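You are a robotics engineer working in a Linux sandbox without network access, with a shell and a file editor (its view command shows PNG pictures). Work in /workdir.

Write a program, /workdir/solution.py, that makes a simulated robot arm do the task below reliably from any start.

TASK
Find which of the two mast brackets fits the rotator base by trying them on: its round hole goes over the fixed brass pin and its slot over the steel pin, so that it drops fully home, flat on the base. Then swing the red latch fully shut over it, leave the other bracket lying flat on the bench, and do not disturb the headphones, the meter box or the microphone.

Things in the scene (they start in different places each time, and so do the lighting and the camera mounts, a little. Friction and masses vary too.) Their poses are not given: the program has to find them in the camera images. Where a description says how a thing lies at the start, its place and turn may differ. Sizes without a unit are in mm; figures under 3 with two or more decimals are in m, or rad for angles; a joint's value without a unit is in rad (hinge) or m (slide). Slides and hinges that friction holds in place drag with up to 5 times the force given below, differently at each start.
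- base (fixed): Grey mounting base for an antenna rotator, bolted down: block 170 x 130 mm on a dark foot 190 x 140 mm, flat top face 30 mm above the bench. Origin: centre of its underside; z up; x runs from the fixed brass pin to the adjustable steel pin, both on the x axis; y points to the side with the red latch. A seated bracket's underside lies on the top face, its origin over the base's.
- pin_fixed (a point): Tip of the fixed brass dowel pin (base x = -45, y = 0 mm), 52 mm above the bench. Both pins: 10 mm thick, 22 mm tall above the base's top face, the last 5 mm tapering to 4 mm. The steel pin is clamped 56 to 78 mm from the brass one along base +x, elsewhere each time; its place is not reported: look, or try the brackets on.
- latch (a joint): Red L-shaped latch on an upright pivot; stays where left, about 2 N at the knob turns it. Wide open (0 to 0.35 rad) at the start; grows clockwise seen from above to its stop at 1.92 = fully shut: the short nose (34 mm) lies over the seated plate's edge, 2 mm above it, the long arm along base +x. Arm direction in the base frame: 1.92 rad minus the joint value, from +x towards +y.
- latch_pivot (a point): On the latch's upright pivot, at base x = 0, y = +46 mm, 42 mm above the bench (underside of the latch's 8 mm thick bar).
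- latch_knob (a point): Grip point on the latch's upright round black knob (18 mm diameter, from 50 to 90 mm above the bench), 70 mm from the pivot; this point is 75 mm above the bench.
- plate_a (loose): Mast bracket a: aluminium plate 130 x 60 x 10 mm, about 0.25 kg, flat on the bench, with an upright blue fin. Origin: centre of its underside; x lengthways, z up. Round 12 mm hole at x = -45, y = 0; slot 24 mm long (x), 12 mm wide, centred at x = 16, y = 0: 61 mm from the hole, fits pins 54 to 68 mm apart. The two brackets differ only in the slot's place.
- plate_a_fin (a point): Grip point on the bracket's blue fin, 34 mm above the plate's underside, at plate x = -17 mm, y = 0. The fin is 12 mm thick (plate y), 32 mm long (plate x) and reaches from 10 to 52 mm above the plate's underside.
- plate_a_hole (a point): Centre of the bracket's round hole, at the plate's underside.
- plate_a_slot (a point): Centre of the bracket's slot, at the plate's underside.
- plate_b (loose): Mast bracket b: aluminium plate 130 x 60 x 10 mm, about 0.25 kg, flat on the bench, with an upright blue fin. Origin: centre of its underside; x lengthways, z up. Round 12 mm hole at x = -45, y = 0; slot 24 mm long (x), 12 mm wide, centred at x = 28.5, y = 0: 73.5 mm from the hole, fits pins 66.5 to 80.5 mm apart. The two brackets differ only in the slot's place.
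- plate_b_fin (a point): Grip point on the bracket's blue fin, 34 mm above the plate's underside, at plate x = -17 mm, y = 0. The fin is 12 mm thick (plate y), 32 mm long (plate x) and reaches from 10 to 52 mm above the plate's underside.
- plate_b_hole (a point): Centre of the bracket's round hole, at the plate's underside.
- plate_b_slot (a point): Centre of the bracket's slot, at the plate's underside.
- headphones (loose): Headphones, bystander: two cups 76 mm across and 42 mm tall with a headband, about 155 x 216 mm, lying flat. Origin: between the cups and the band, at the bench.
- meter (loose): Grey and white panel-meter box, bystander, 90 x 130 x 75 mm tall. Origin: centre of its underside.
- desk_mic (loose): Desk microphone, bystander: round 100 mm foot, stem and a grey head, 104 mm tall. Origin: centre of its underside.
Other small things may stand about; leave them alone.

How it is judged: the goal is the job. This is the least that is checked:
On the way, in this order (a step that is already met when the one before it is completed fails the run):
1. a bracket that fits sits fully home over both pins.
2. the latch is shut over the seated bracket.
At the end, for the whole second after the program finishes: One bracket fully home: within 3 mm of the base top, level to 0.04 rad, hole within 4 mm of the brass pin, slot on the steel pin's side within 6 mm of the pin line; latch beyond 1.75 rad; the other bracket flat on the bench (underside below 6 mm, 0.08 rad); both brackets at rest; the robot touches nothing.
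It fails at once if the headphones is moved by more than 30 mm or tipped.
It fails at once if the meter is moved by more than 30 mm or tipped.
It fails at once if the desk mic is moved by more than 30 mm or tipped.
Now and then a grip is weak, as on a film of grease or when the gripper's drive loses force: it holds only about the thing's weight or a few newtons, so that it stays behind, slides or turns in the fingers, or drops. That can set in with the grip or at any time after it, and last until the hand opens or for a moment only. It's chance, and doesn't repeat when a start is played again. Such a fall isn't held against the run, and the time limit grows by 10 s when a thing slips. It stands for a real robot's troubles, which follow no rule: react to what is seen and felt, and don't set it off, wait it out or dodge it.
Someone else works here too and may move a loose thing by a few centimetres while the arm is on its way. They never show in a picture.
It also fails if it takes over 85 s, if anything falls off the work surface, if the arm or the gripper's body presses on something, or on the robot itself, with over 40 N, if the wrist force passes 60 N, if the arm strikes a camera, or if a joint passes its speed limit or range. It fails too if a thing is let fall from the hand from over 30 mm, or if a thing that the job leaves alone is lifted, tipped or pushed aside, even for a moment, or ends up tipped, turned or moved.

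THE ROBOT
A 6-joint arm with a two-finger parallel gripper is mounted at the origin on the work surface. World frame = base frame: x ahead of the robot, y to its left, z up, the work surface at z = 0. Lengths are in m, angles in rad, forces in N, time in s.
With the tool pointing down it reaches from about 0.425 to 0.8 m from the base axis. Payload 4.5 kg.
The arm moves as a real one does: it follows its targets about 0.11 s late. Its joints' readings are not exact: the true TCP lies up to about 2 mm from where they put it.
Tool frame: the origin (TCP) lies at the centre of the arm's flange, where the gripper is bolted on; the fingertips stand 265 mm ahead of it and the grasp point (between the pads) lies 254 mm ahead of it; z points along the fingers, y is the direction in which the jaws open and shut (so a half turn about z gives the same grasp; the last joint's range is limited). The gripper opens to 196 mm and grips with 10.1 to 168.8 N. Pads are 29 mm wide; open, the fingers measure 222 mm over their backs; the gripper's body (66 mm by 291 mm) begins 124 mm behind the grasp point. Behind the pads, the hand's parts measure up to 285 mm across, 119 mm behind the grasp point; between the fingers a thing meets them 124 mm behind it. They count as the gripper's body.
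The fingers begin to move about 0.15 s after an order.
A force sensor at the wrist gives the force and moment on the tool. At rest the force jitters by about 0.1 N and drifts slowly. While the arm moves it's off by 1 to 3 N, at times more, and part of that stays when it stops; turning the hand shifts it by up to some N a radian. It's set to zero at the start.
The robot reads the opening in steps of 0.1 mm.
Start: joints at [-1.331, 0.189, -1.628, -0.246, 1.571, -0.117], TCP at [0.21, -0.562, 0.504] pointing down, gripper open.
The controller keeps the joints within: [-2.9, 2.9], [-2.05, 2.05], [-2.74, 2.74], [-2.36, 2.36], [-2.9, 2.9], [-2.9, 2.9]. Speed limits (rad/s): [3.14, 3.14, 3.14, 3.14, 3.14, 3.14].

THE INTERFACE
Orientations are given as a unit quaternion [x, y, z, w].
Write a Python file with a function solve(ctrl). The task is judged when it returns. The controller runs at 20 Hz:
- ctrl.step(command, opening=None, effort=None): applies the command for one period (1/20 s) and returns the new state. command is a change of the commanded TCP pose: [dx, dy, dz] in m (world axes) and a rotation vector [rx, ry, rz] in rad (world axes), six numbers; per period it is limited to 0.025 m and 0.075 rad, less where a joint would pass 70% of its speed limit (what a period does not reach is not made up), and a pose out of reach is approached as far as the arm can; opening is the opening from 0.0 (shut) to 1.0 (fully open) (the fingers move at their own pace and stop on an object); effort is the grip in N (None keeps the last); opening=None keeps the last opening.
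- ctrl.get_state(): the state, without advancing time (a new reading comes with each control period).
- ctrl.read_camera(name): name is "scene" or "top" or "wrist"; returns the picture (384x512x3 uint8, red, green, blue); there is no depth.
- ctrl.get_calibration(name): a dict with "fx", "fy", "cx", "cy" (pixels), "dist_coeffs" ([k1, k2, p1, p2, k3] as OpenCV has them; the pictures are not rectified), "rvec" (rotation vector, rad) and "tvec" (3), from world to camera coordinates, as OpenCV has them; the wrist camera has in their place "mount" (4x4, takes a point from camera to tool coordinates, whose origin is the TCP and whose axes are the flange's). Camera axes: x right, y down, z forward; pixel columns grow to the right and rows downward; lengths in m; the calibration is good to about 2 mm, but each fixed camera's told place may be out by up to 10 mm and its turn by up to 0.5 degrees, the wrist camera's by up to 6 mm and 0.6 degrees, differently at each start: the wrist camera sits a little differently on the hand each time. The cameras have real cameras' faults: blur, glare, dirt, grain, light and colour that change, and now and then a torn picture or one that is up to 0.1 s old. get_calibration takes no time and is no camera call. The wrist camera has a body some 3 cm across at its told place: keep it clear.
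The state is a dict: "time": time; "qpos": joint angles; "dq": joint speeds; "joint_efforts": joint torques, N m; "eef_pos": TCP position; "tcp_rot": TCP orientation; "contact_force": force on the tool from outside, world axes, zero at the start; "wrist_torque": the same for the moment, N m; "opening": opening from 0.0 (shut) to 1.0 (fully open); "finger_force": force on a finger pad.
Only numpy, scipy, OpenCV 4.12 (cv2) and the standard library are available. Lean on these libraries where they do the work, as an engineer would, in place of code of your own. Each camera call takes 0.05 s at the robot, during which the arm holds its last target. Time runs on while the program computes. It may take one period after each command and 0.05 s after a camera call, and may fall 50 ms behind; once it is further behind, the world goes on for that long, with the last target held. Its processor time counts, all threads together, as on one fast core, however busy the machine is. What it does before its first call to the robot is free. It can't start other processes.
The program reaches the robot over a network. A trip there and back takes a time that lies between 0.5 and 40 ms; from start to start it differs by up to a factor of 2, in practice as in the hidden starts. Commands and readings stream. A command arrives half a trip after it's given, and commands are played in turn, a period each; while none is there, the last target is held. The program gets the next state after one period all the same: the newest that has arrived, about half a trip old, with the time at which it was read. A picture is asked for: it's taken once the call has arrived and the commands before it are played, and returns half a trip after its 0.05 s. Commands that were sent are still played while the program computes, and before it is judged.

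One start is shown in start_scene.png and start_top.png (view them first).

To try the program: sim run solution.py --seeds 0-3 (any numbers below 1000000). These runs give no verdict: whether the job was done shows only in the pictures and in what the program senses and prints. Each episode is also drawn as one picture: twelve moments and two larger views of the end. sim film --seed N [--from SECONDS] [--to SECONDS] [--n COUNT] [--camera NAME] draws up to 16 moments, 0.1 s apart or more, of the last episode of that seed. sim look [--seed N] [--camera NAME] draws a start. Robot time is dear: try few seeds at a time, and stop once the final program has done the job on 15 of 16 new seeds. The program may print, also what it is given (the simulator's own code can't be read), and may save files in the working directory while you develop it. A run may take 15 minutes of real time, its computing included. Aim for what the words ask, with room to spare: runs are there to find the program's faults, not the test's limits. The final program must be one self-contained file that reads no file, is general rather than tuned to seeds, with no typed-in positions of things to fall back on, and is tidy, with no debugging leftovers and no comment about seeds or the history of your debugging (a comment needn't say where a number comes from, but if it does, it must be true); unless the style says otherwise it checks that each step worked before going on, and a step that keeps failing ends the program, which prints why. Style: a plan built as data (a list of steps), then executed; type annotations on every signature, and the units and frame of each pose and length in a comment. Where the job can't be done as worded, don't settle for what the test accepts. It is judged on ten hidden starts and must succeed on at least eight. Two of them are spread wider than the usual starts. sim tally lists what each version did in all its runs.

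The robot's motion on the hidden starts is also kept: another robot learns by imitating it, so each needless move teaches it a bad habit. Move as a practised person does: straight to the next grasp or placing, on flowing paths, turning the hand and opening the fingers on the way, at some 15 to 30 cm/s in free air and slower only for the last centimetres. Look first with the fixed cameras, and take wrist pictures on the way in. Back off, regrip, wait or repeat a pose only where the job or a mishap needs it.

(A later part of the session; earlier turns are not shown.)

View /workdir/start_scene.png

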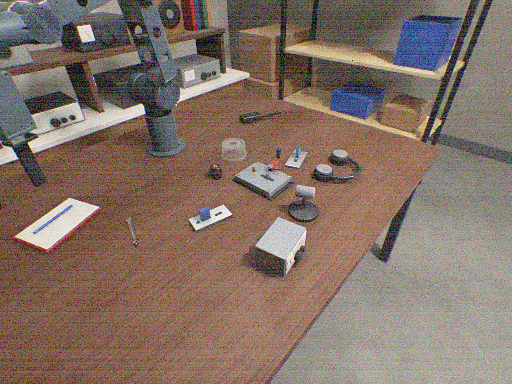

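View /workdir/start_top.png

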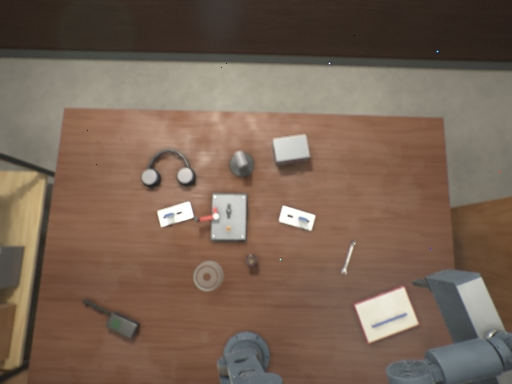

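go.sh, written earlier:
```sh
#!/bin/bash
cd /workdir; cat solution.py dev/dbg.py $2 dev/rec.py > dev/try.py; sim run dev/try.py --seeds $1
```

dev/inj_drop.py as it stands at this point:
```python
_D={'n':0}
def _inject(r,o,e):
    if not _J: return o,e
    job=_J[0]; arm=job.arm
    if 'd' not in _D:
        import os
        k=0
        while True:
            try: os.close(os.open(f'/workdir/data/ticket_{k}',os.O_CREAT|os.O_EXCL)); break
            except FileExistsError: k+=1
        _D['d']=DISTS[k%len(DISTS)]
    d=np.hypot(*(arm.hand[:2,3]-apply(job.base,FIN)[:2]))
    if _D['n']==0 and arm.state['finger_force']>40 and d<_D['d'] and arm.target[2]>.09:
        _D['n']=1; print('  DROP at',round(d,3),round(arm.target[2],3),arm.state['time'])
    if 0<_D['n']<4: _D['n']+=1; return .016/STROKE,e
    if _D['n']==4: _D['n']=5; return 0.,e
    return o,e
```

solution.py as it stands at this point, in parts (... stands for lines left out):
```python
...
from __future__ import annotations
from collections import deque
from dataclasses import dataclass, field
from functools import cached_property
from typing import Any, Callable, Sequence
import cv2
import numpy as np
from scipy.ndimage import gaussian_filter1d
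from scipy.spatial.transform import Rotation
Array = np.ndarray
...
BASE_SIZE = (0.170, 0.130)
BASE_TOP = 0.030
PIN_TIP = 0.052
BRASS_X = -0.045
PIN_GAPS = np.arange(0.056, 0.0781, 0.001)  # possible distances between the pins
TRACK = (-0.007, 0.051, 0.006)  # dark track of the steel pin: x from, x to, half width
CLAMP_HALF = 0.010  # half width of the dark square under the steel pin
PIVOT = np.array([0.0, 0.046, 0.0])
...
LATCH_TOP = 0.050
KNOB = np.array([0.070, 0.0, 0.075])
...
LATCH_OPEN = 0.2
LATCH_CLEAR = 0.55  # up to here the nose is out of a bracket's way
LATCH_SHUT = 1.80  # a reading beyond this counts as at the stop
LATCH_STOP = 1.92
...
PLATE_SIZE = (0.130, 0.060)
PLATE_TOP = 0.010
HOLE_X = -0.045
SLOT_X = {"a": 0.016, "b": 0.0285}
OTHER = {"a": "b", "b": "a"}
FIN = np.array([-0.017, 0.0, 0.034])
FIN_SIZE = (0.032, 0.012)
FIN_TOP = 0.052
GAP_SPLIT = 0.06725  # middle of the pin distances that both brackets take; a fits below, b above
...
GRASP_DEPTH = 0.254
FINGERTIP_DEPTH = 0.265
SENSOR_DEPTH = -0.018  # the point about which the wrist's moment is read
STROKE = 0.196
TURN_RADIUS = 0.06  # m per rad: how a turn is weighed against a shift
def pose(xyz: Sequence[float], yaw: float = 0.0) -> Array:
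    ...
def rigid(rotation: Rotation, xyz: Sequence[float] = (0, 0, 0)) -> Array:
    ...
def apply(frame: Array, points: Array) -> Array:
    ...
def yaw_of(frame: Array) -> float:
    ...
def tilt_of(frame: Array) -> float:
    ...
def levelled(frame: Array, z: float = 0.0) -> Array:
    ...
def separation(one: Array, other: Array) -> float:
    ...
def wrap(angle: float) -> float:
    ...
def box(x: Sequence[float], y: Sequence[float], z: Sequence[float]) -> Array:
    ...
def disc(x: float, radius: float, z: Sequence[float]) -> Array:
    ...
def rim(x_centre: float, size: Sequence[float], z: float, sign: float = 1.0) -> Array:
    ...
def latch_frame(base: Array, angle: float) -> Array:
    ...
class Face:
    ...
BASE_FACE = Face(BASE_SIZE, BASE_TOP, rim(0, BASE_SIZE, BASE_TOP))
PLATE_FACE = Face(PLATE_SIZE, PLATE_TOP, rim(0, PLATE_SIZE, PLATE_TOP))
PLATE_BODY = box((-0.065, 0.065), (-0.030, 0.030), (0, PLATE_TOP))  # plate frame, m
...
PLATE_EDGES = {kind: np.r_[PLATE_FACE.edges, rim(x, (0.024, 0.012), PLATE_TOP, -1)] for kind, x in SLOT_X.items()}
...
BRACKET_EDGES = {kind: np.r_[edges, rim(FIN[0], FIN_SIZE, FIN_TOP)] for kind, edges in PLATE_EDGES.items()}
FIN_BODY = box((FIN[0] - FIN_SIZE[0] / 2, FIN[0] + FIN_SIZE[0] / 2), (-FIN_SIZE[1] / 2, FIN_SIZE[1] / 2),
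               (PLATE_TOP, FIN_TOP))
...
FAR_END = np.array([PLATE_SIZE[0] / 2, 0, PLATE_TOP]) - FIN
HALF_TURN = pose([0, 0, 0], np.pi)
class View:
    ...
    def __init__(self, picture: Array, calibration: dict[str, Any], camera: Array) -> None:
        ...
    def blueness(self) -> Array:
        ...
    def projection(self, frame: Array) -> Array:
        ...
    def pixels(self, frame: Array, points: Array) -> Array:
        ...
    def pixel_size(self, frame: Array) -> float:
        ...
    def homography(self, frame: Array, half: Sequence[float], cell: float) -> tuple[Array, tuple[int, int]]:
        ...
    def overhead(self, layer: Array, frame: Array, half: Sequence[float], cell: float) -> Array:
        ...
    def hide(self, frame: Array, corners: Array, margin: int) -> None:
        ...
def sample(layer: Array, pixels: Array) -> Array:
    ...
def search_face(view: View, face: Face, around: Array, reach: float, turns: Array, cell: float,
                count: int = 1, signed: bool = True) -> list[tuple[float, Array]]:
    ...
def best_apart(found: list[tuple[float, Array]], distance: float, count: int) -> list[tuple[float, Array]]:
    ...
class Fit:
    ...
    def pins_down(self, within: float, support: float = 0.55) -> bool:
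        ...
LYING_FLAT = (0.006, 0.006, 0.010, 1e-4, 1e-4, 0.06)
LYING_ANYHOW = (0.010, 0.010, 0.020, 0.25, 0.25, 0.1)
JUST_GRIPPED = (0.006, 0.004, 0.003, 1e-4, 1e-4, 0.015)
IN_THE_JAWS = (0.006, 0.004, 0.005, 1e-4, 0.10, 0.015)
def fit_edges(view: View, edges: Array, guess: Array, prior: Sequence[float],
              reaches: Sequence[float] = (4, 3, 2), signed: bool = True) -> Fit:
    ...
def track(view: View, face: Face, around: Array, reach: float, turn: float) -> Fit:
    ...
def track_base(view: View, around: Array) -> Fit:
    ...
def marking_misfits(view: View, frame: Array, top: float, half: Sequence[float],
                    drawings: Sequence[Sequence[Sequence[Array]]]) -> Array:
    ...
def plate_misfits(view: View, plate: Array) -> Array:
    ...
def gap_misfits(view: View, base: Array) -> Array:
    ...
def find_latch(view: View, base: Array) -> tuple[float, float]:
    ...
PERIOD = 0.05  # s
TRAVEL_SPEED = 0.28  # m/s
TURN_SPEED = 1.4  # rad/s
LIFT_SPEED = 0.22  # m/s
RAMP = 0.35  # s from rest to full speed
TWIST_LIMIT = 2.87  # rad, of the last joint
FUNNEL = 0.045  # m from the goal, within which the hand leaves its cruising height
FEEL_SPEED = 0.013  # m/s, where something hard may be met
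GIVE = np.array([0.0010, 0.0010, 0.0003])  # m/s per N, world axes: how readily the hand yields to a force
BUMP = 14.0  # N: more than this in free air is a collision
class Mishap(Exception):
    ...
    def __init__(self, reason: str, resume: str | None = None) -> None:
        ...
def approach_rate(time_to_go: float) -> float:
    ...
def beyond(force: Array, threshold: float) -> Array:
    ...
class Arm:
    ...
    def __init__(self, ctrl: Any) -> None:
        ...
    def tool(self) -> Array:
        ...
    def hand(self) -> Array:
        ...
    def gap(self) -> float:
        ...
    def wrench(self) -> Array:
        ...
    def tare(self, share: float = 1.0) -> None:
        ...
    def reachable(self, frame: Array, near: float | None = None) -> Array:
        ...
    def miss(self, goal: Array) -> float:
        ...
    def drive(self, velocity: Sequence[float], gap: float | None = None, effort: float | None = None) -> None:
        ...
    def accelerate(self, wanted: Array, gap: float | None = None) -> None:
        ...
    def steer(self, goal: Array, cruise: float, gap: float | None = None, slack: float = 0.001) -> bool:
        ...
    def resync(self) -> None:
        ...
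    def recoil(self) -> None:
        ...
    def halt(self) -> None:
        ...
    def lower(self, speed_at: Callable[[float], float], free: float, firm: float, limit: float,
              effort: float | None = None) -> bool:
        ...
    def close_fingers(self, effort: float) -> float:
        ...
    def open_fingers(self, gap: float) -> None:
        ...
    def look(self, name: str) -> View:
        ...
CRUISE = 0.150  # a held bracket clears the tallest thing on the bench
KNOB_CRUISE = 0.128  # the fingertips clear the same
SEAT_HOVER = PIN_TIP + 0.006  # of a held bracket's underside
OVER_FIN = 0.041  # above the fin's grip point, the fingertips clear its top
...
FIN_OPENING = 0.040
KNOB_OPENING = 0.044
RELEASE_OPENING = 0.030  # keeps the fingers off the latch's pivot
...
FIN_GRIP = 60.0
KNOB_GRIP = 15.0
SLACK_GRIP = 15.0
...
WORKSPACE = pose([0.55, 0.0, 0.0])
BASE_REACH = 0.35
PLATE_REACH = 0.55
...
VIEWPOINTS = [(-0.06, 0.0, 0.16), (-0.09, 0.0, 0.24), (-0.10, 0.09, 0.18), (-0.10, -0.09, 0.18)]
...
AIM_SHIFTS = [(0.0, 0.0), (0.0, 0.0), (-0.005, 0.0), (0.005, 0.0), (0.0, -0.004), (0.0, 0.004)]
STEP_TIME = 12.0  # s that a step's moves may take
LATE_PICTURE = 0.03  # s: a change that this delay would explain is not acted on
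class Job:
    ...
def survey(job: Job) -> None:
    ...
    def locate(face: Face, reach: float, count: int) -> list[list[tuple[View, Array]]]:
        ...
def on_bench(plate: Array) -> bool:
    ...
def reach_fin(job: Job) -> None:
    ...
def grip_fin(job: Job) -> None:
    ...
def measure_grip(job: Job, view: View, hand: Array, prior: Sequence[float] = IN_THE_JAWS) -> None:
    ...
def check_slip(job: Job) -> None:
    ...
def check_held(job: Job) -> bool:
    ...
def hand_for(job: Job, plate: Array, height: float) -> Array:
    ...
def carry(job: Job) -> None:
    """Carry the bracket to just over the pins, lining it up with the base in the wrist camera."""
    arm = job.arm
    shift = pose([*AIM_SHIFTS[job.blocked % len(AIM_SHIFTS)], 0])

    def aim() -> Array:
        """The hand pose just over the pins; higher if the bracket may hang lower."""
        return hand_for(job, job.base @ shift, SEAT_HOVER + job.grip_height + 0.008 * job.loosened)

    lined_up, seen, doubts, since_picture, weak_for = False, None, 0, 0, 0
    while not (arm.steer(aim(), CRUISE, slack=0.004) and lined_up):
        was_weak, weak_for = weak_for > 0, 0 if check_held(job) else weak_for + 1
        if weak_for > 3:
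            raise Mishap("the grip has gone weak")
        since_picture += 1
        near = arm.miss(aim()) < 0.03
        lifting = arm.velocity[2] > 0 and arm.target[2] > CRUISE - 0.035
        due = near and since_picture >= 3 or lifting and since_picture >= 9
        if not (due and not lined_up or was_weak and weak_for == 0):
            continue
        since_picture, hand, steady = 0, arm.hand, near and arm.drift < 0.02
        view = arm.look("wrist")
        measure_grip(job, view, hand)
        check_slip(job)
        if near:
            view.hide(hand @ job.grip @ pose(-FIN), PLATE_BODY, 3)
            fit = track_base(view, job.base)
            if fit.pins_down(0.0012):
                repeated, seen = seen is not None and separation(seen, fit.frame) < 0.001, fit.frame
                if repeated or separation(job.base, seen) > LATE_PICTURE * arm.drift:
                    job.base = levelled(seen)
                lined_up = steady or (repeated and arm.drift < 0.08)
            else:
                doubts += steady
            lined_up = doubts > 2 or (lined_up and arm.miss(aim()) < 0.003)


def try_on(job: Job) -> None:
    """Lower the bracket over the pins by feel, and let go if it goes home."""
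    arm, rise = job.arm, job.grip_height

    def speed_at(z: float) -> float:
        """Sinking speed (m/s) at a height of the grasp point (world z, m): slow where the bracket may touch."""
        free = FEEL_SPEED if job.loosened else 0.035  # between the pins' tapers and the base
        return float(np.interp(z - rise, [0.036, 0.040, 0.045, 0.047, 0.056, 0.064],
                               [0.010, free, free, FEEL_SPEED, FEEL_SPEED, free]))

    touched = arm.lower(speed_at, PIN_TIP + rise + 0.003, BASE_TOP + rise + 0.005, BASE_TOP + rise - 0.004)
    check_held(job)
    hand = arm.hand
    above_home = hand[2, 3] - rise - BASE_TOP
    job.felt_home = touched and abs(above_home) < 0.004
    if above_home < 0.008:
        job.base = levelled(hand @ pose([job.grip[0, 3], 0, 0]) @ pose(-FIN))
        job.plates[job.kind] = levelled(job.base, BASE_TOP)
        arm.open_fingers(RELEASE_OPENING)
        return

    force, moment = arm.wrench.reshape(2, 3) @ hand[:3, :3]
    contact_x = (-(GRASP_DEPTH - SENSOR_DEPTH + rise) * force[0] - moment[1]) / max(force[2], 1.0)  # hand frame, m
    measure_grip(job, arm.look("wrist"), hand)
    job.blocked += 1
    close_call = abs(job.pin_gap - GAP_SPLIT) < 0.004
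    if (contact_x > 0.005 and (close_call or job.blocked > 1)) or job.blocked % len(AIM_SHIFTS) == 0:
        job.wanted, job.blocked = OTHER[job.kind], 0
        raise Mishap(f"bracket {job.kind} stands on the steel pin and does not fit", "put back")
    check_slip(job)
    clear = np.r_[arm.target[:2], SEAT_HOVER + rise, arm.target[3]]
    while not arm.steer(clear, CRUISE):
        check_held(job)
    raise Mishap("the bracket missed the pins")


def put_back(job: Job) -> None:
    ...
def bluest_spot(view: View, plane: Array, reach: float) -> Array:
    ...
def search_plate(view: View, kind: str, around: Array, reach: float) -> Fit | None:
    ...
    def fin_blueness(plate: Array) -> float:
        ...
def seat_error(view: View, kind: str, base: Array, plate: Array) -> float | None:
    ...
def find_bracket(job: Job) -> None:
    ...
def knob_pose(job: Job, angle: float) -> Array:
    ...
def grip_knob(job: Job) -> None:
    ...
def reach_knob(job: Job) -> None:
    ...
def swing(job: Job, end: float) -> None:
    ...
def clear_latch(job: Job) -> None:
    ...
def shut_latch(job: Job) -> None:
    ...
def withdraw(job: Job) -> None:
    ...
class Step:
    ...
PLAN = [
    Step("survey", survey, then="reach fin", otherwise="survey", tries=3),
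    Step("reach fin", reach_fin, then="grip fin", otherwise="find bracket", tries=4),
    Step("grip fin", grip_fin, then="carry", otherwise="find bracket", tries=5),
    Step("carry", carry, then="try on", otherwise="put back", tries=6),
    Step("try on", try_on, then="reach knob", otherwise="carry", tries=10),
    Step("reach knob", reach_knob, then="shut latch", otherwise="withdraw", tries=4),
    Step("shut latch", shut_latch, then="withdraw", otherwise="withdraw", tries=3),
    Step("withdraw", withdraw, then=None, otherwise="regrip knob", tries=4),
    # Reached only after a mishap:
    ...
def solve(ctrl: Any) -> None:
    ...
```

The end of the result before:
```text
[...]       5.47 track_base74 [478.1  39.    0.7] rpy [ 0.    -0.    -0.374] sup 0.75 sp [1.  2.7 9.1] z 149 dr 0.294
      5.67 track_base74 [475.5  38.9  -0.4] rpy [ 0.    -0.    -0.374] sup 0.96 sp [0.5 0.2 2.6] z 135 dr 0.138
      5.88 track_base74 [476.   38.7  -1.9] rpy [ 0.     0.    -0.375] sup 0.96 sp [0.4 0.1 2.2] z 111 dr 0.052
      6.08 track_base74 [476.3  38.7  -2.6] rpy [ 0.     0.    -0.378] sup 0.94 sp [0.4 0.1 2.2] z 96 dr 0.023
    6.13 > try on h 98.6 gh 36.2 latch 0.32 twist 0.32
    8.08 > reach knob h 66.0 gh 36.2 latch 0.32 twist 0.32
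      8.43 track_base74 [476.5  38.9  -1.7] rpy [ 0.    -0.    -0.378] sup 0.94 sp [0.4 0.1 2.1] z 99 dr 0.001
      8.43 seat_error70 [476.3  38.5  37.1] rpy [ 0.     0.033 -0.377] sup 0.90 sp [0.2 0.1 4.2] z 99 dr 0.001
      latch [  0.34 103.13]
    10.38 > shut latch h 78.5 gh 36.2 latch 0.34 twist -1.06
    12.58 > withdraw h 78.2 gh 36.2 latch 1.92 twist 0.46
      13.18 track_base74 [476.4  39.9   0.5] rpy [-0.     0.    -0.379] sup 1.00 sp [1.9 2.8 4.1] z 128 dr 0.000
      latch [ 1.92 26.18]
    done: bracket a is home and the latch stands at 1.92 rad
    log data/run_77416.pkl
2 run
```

```bash
cd /workdir; python3 - <<'E'
exec(open('dev/ed.py').read())
rep('''    if (contact_x > 0.005 and (close_call or job.blocked > 1)) or job.blocked % len(AIM_SHIFTS) == 0:''','''    wedged = not job.loosened and 0.002 < PIN_TIP - BASE_TOP - above_home < 0.008  # on the pins' tapers
    misfit = wedged or contact_x > 0.005  # or standing on the steel pin
    if (misfit and (close_call or job.blocked > 1)) or job.blocked == len(AIM_SHIFTS):''')
rep("stands on the steel pin and does not fit","does not go over the pins")
rep("AIM_SHIFTS[job.blocked % len(AIM_SHIFTS)]","AIM_SHIFTS[job.blocked]")
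save()
E
cat > dev/inj_aim.py <<'E'
import os
k=0
while __name__!='__main__':
    try: os.close(os.open(f'/workdir/data/ticket_{k}',os.O_CREAT|os.O_EXCL)); break
    except FileExistsError: k+=1
_E=[(.0033,0),(0,-.0033),(.0065,0),(0,.006)][k%4]
AIM_SHIFTS=[(a+_E[0],b+_E[1]) for a,b in AIM_SHIFTS]
_lo=Arm.lower
def _lower(self,*a,**k):
    r=_lo(self,*a,**k); F,M=self.wrench.reshape(2,3)@self.hand[:3,:3]
    print('  lower',_E,r,round(self.hand[2,3]*1e3,1),F.round(1),M.round(2),'cx',round(1e3*(-.307*F[0]-M[1])/max(F[2],1)))
    return r
Arm.lower=_lower
E
F='grep -v measure_grip\|track_base74\|reach_fin48\|drawn\|printed\|latch.\[\|grip.fin.h\|withdraw.h\|shut.latch.h'
rm -f data/ticket_*; dev/go.sh 28-31 dev/inj_aim.py | $F
(cat dev/inj_drop.py; echo 'DISTS=[.13,.09,.04,.003]') > dev/i.py; rm -f data/ticket_*; dev/go.sh 32-35 dev/i.py | $F
```

```text
seed 28: ran (17.8 s, 0.22 s of it while the program computed)
  peaks (forces smoothed over 0.04 s; joint_speed as a share of its limit): {'wrist_N': 21.03, 'joint_speed': 0.41}
    0.00 > survey h 249.0 gh 34.0 latch 0.00 twist -0.12
    the pins look 57.5 mm apart: trying bracket a first
    0.10 > reach fin h 249.0 gh 34.0 latch 0.10 twist -0.12
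    3.02 > carry h 36.2 gh 36.2 latch 0.10 twist -0.96
    6.14 > try on h 95.7 gh 36.2 latch 0.10 twist 0.32
      lower (0.0065, 0) True 88.0 [-0.   0.3  9.4] [ 0.02  0.26 -0.  ] cx -27
    7.4 s, try on: the bracket missed the pins
    7.44 > carry h 89.8 gh 36.2 latch 0.10 twist 0.31
    7.69 > try on h 94.3 gh 36.2 latch 0.10 twist 0.31
      lower (0.0065, 0) True 88.0 [0.6 0.8 7.7] [0.06 0.07 0.  ] cx -32
    9.0 s, try on: the bracket missed the pins
    8.99 > carry h 89.7 gh 36.2 latch 0.10 twist 0.31
    9.45 > try on h 94.8 gh 36.2 latch 0.10 twist 0.32
      lower (0.0065, 0) True 66.2 [-7.6 -3.1 12.5] [-0.8   2.48  0.04] cx -11
    11.45 > reach knob h 66.1 gh 36.2 latch 0.10 twist 0.32
      11.80 seat_error70 [658.6  26.3  32.3] rpy [-0.    -0.03  -0.375] sup 0.93 sp [0.3 0.2 4.6] z 99 dr 0.001
    done: bracket a is home and the latch stands at 1.92 rad
    log data/run_99672.pkl
seed 29: ran (18.93 s, 0.21 s of it while the program computed)
  peaks (forces smoothed over 0.04 s; joint_speed as a share of its limit): {'wrist_N': 35.11, 'joint_speed': 0.45}
    0.00 > survey h 249.0 gh 34.0 latch 0.00 twist -0.12
    the pins look 58.7 mm apart: trying bracket a first
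    0.10 > reach fin h 249.0 gh 34.0 latch 0.00 twist -0.12
    6.02 > carry h 35.6 gh 35.6 latch 0.00 twist 2.35
    9.68 > try on h 94.8 gh 35.6 latch 0.00 twist -0.22
      lower (0.0033, 0) True 65.7 [-25.8   3.8  33.6] [ 1.37  7.19 -0.04] cx 22
    12.23 > reach knob h 65.8 gh 35.6 latch 0.00 twist -0.22
      12.58 seat_error70 [ 463.1 -117.8   36.1] rpy [ 0.     0.033 -0.171] sup 0.87 sp [0.3 0.2 5. ] z 98 dr 0.001
    done: bracket a is home and the latch stands at 1.92 rad
    log data/run_15278.pkl
seed 30: ran (68.78 s, 0.25 s of it while the program computed)
  peaks (forces smoothed over 0.04 s; joint_speed as a share of its limit): {'wrist_N': 9.23, 'joint_speed': 0.6}
    0.00 > survey h 249.0 gh 34.0 latch 0.00 twist -0.12
    the pins look 73.8 mm apart: trying bracket b first
    0.11 > reach fin h 249.0 gh 34.0 latch 0.30 twist -0.12
    3.27 > carry h 36.4 gh 36.4 latch 0.30 twist 2.56
    7.18 > try on h 98.3 gh 36.4 latch 0.30 twist -0.16
      lower (0, 0.006) True 88.4 [ 1.4 -0.1  7.9] [-0.02 -0.39 -0.01] cx -4
    8.4 s, try on: the bracket missed the pins
    8.43 > carry h 90.4 gh 36.4 latch 0.30 twist -0.15
    8.69 > try on h 94.7 gh 36.4 latch 0.30 twist -0.15
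      lower (0, 0.006) True 88.4 [ 0.9 -0.1  8. ] [-0.   -0.39 -0.01] cx 12
    9.8 s, try on: bracket b does not go over the pins
    9.79 > put back h 88.4 gh 36.4 latch 0.30 twist -0.15
      lower (0, 0.006) True 36.4 [ 1.3 -0.3  9. ] [-0.45 -0.5   0.01] cx 11
      14.54 put_back48 [ 376.1 -390.2    1.1] rpy [-0.     0.     2.808] sup 0.96 sp [0.5 0.2 5.5] z 36 dr 0.002
    14.54 > reach fin h 35.9 gh 36.4 latch 0.30 twist 2.56
    19.11 > carry h 37.1 gh 37.1 latch 0.30 twist 1.66
    21.52 > try on h 98.1 gh 37.1 latch 0.30 twist -0.15
      lower (0, 0.006) True 89.1 [ 1.  -0.5  8.9] [-0.02 -0.55 -0.01] cx 28
    22.8 s, try on: the bracket missed the pins
    22.77 > carry h 91.2 gh 37.1 latch 0.30 twist -0.15
    23.02 > try on h 95.3 gh 37.1 latch 0.30 twist -0.15
      lower (0, 0.006) True 89.1 [ 1.4 -0.3  8.5] [-0.03 -0.54 -0.01] cx 12
    24.1 s, try on: bracket a does not go over the pins
    24.12 > put back h 89.1 gh 37.1 latch 0.30 twist -0.15
      lower (0, 0.006) True 37.1 [-0.2 -1.7 11.3] [-0.74 -0.07 -0.03] cx 11
      27.28 put_back48 [386.1 253.7   3.6] rpy [-0.    -0.    -1.194] sup 1.00 sp [0.5 0.2 5.1] z 36 dr 0.002
    27.28 > reach fin h 36.7 gh 37.1 latch 0.30 twist 1.66
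    31.89 > carry h 35.8 gh 35.8 latch 0.30 twist 2.56
    35.71 > try on h 105.0 gh 35.8 latch 0.30 twist -0.15
      lower (0, 0.006) True 87.8 [ 2.  -0.7  8.3] [-0.04 -0.39 -0.03] cx -25
    37.0 s, try on: the bracket missed the pins
    36.96 > carry h 89.9 gh 35.8 latch 0.30 twist -0.15
    37.21 > try on h 94.1 gh 35.8 latch 0.30 twist -0.15
      lower (0, 0.006) True 87.8 [ 1.3 -0.3  7.9] [ 0.02 -0.4  -0.02] cx 2
    38.5 s, try on: the bracket missed the pins
    38.52 > carry h 89.9 gh 35.8 latch 0.30 twist -0.15
    38.97 > try on h 94.5 gh 35.8 latch 0.30 twist -0.15
      lower (0, 0.006) True 87.8 [ 1.  -0.4  7. ] [-0.03 -0.38 -0.  ] cx 10
    40.1 s, try on: bracket b does not go over the pins
    40.08 > put back h 87.8 gh 35.8 latch 0.30 twist -0.15
      lower (0, 0.006) True 35.8 [ 1.4 -0.5 11.7] [-0.54 -0.72  0.  ] cx 24
      44.92 put_back48 [ 376.4 -390.4    1.3] rpy [0.    0.    2.811] sup 1.00 sp [0.5 0.2 5. ] z 35 dr 0.002
    44.92 > reach fin h 35.3 gh 35.8 latch 0.30 twist 2.56
    49.53 > carry h 36.0 gh 36.0 latch 0.30 twist 1.66
    51.85 > try on h 104.5 gh 36.0 latch 0.30 twist -0.15
      lower (0, 0.006) True 88.0 [ 1.4 -0.3  8.6] [-0.02 -0.55 -0.03] cx 14
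    53.1 s, try on: the bracket missed the pins
    53.10 > carry h 90.0 gh 36.0 latch 0.30 twist -0.14
    53.36 > try on h 94.2 gh 36.0 latch 0.30 twist -0.14
      lower (0, 0.006) True 88.0 [ 1.6 -0.   8.5] [-0.01 -0.55 -0.02] cx 9
    54.5 s, try on: bracket a does not go over the pins
    54.46 > put back h 88.0 gh 36.0 latch 0.30 twist -0.14
      lower (0, 0.006) True 36.0 [-0.5 -1.4 13.2] [-0.83 -0.08 -0.02] cx 17
      57.71 put_back48 [386.3 253.7   3. ] rpy [-0.    -0.    -1.193] sup 1.00 sp [0.5 0.2 5. ] z 35 dr 0.002
    57.71 > reach fin h 35.5 gh 36.0 latch 0.30 twist 1.66
    62.33 > carry h 35.8 gh 35.8 latch 0.30 twist 2.56
    66.13 > try on h 104.9 gh 35.8 latch 0.30 twist -0.15
      lower (0, 0.006) True 87.8 [ 1.2 -0.4  8.4] [-0.   -0.41 -0.01] cx 6
    67.4 s, try on: the bracket missed the pins
    giving up: the step 'try on' keeps failing
    log data/run_87752.pkl
seed 31: ran (16.64 s, 0.22 s of it while the program computed)
  peaks (forces smoothed over 0.04 s; joint_speed as a share of its limit): {'wrist_N': 26.33, 'joint_speed': 0.52}
    0.00 > survey h 249.0 gh 34.0 latch 0.00 twist -0.12
    the pins look 71.6 mm apart: trying bracket b first
    0.10 > reach fin h 249.0 gh 34.0 latch 0.00 twist -0.12
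    3.48 > carry h 36.3 gh 36.3 latch 0.00 twist 2.87
    7.38 > try on h 105.1 gh 36.3 latch 0.00 twist -0.30
      lower (0, -0.0033) True 66.4 [-2.8  3.9 10. ] [ 1.46  0.99 -0.06] cx -13
    10.08 > reach knob h 66.2 gh 36.3 latch 0.00 twist -0.29
      10.44 seat_error70 [ 581.  -108.2   34.9] rpy [-0.     0.033 -0.032] sup 0.93 sp [0.2 0.2 4.6] z 99 dr 0.001
    done: bracket b is home and the latch stands at 1.92 rad
    log data/run_13609.pkl
4 run
seed 32: ran (15.57 s, 0.49 s of it while the program computed)
  peaks (forces smoothed over 0.04 s; joint_speed as a share of its limit): {'wrist_N': 48.62, 'joint_speed': 0.56}
    0.00 > survey h 249.0 gh 34.0 latch 0.00 twist -0.12
    the pins look 71.8 mm apart: trying bracket b first
    0.10 > reach fin h 249.0 gh 34.0 latch 0.36 twist -0.12
    4.17 > carry h 36.0 gh 36.0 latch 0.36 twist -2.41
      DROP at 0.003 0.098 7.025
    7.08 > try on h 104.2 gh 36.0 latch 0.36 twist 0.24
    8.2 s, try on: the bracket slipped out of the fingers
    8.18 > find bracket h 93.1 gh 36.0 latch 0.36 twist 0.22
      FOUND (array([497.9, 103.3,  30.1]), array([ 0.02,  0.01, -0.15]), np.float64(0.96))
      9.38 seat_error70 [497.9 103.3  30.5] rpy [ 0.019  0.013 -0.146] sup 0.93 sp [0.2 0.1 3. ] z 160 dr 0.010
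    9.4 s, find bracket: the bracket has dropped home by itself
    9.38 > reach knob h 160.5 gh 36.0 latch 0.36 twist 0.28
      9.72 seat_error70 [498.2 102.8  30.2] rpy [ 0.     0.013 -0.146] sup 0.93 sp [0.2 0.1 3.2] z 160 dr 0.010
    done: bracket b is home and the latch stands at 1.92 rad
    log data/run_32312.pkl
seed 33: ran (14.95 s, 0.57 s of it while the program computed)
  peaks (forces smoothed over 0.04 s; joint_speed as a share of its limit): {'wrist_N': 16.84, 'joint_speed': 0.4}
    0.00 > survey h 249.0 gh 34.0 latch 0.00 twist -0.12
    the pins look 71.5 mm apart: trying bracket b first
    0.10 > reach fin h 249.0 gh 34.0 latch 0.12 twist -0.12
    5.30 > carry h 36.1 gh 36.1 latch 0.12 twist -0.75
      DROP at 0.018 0.141 7.0083
    7.5 s, carry: the bracket slipped out of the fingers
    7.46 > find bracket h 108.8 gh 36.1 latch 0.12 twist 0.20
      FOUND (array([571.7,  46. ,  34.1]), array([ 0.02,  0.04, -0.22]), np.float64(0.89))
      8.71 seat_error70 [571.7  46.   34. ] rpy [ 0.019  0.035 -0.217] sup 0.88 sp [0.3 0.1 3.1] z 160 dr 0.009
    8.7 s, find bracket: the bracket has dropped home by itself
    8.71 > reach knob h 160.7 gh 36.1 latch 0.14 twist 0.21
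      9.04 seat_error70 [572.   45.8  34. ] rpy [-0.     0.023 -0.216] sup 0.86 sp [0.3 0.1 3.1] z 160 dr 0.009
    done: bracket b is home and the latch stands at 1.92 rad
    log data/run_69846.pkl
seed 34: ran (23.94 s, 3.5 s of it while the program computed)
  peaks (forces smoothed over 0.04 s; joint_speed as a share of its limit): {'wrist_N': 5.1, 'joint_speed': 0.41}
    0.00 > survey h 249.0 gh 34.0 latch 0.00 twist -0.12
    the pins look 68.3 mm apart: trying bracket b first
    0.10 > reach fin h 249.0 gh 34.0 latch 0.26 twist -0.12
    6.10 > carry h 36.2 gh 36.2 latch 0.26 twist 1.32
      DROP at 0.126 0.15 7.6083
    8.0 s, carry: the bracket slipped out of the fingers
    8.01 > find bracket h 150.4 gh 36.2 latch 0.26 twist 0.10
      FOUND None
      FOUND None
      FOUND None
      FOUND None
    12.7 s, find bracket: the bracket is nowhere to be seen
    12.70 > find bracket h 180.7 gh 36.2 latch 0.26 twist -0.00
      FOUND None
      FOUND None
      FOUND None
      FOUND None
    17.5 s, find bracket: the bracket is nowhere to be seen
    17.51 > find bracket h 180.7 gh 36.2 latch 0.26 twist -0.00
      FOUND None
      FOUND None
      FOUND None
      FOUND None
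    22.3 s, find bracket: the bracket is nowhere to be seen
    giving up: the step 'find bracket' keeps failing
    log data/run_40386.pkl
seed 35: ran (22.13 s, 0.7 s of it while the program computed)
  peaks (forces smoothed over 0.04 s; joint_speed as a share of its limit): {'wrist_N': 16.76, 'joint_speed': 0.41}; upsets: ['plate_a was moved 22 mm at 1.4 s']
    0.00 > survey h 249.0 gh 34.0 latch 0.00 twist -0.12
    the pins look 60.0 mm apart: trying bracket a first
    0.10 > reach fin h 249.0 gh 34.0 latch 0.00 twist -0.12
    3.68 > carry h 36.4 gh 36.4 latch 0.00 twist 1.13
      DROP at 0.082 0.15 5.6833
    6.1 s, carry: the bracket slipped out of the fingers
    6.08 > find bracket h 146.6 gh 36.4 latch 0.00 twist -0.32
      FOUND (array([554.4,  21.2,  31.1]), array([0.  , 0.02, 0.49]), np.float64(0.84))
      7.13 seat_error70 [554.4  21.2  31.1] rpy [0.003 0.019 0.486] sup 0.81 sp [0.2 0.2 3.6] z 160 dr 0.009
    7.13 > clear latch h 160.7 gh 36.4 latch 0.04 twist -0.33
    7.13 > reach fin h 160.7 gh 36.4 latch 0.04 twist -0.33
    12.28 > carry h 96.2 gh 35.9 latch 0.04 twist -0.59
    13.47 > try on h 110.4 gh 35.9 latch 0.04 twist -0.37
    15.38 > reach knob h 67.5 gh 35.9 latch 0.04 twist -0.38
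      15.73 seat_error70 [545.8  67.8  33. ] rpy [-0.     0.036  0.361] sup 0.79 sp [0.2 0.2 4.8] z 100 dr 0.001
    done: bracket a is home and the latch stands at 1.92 rad
    log data/run_90847.pkl
4 run
```

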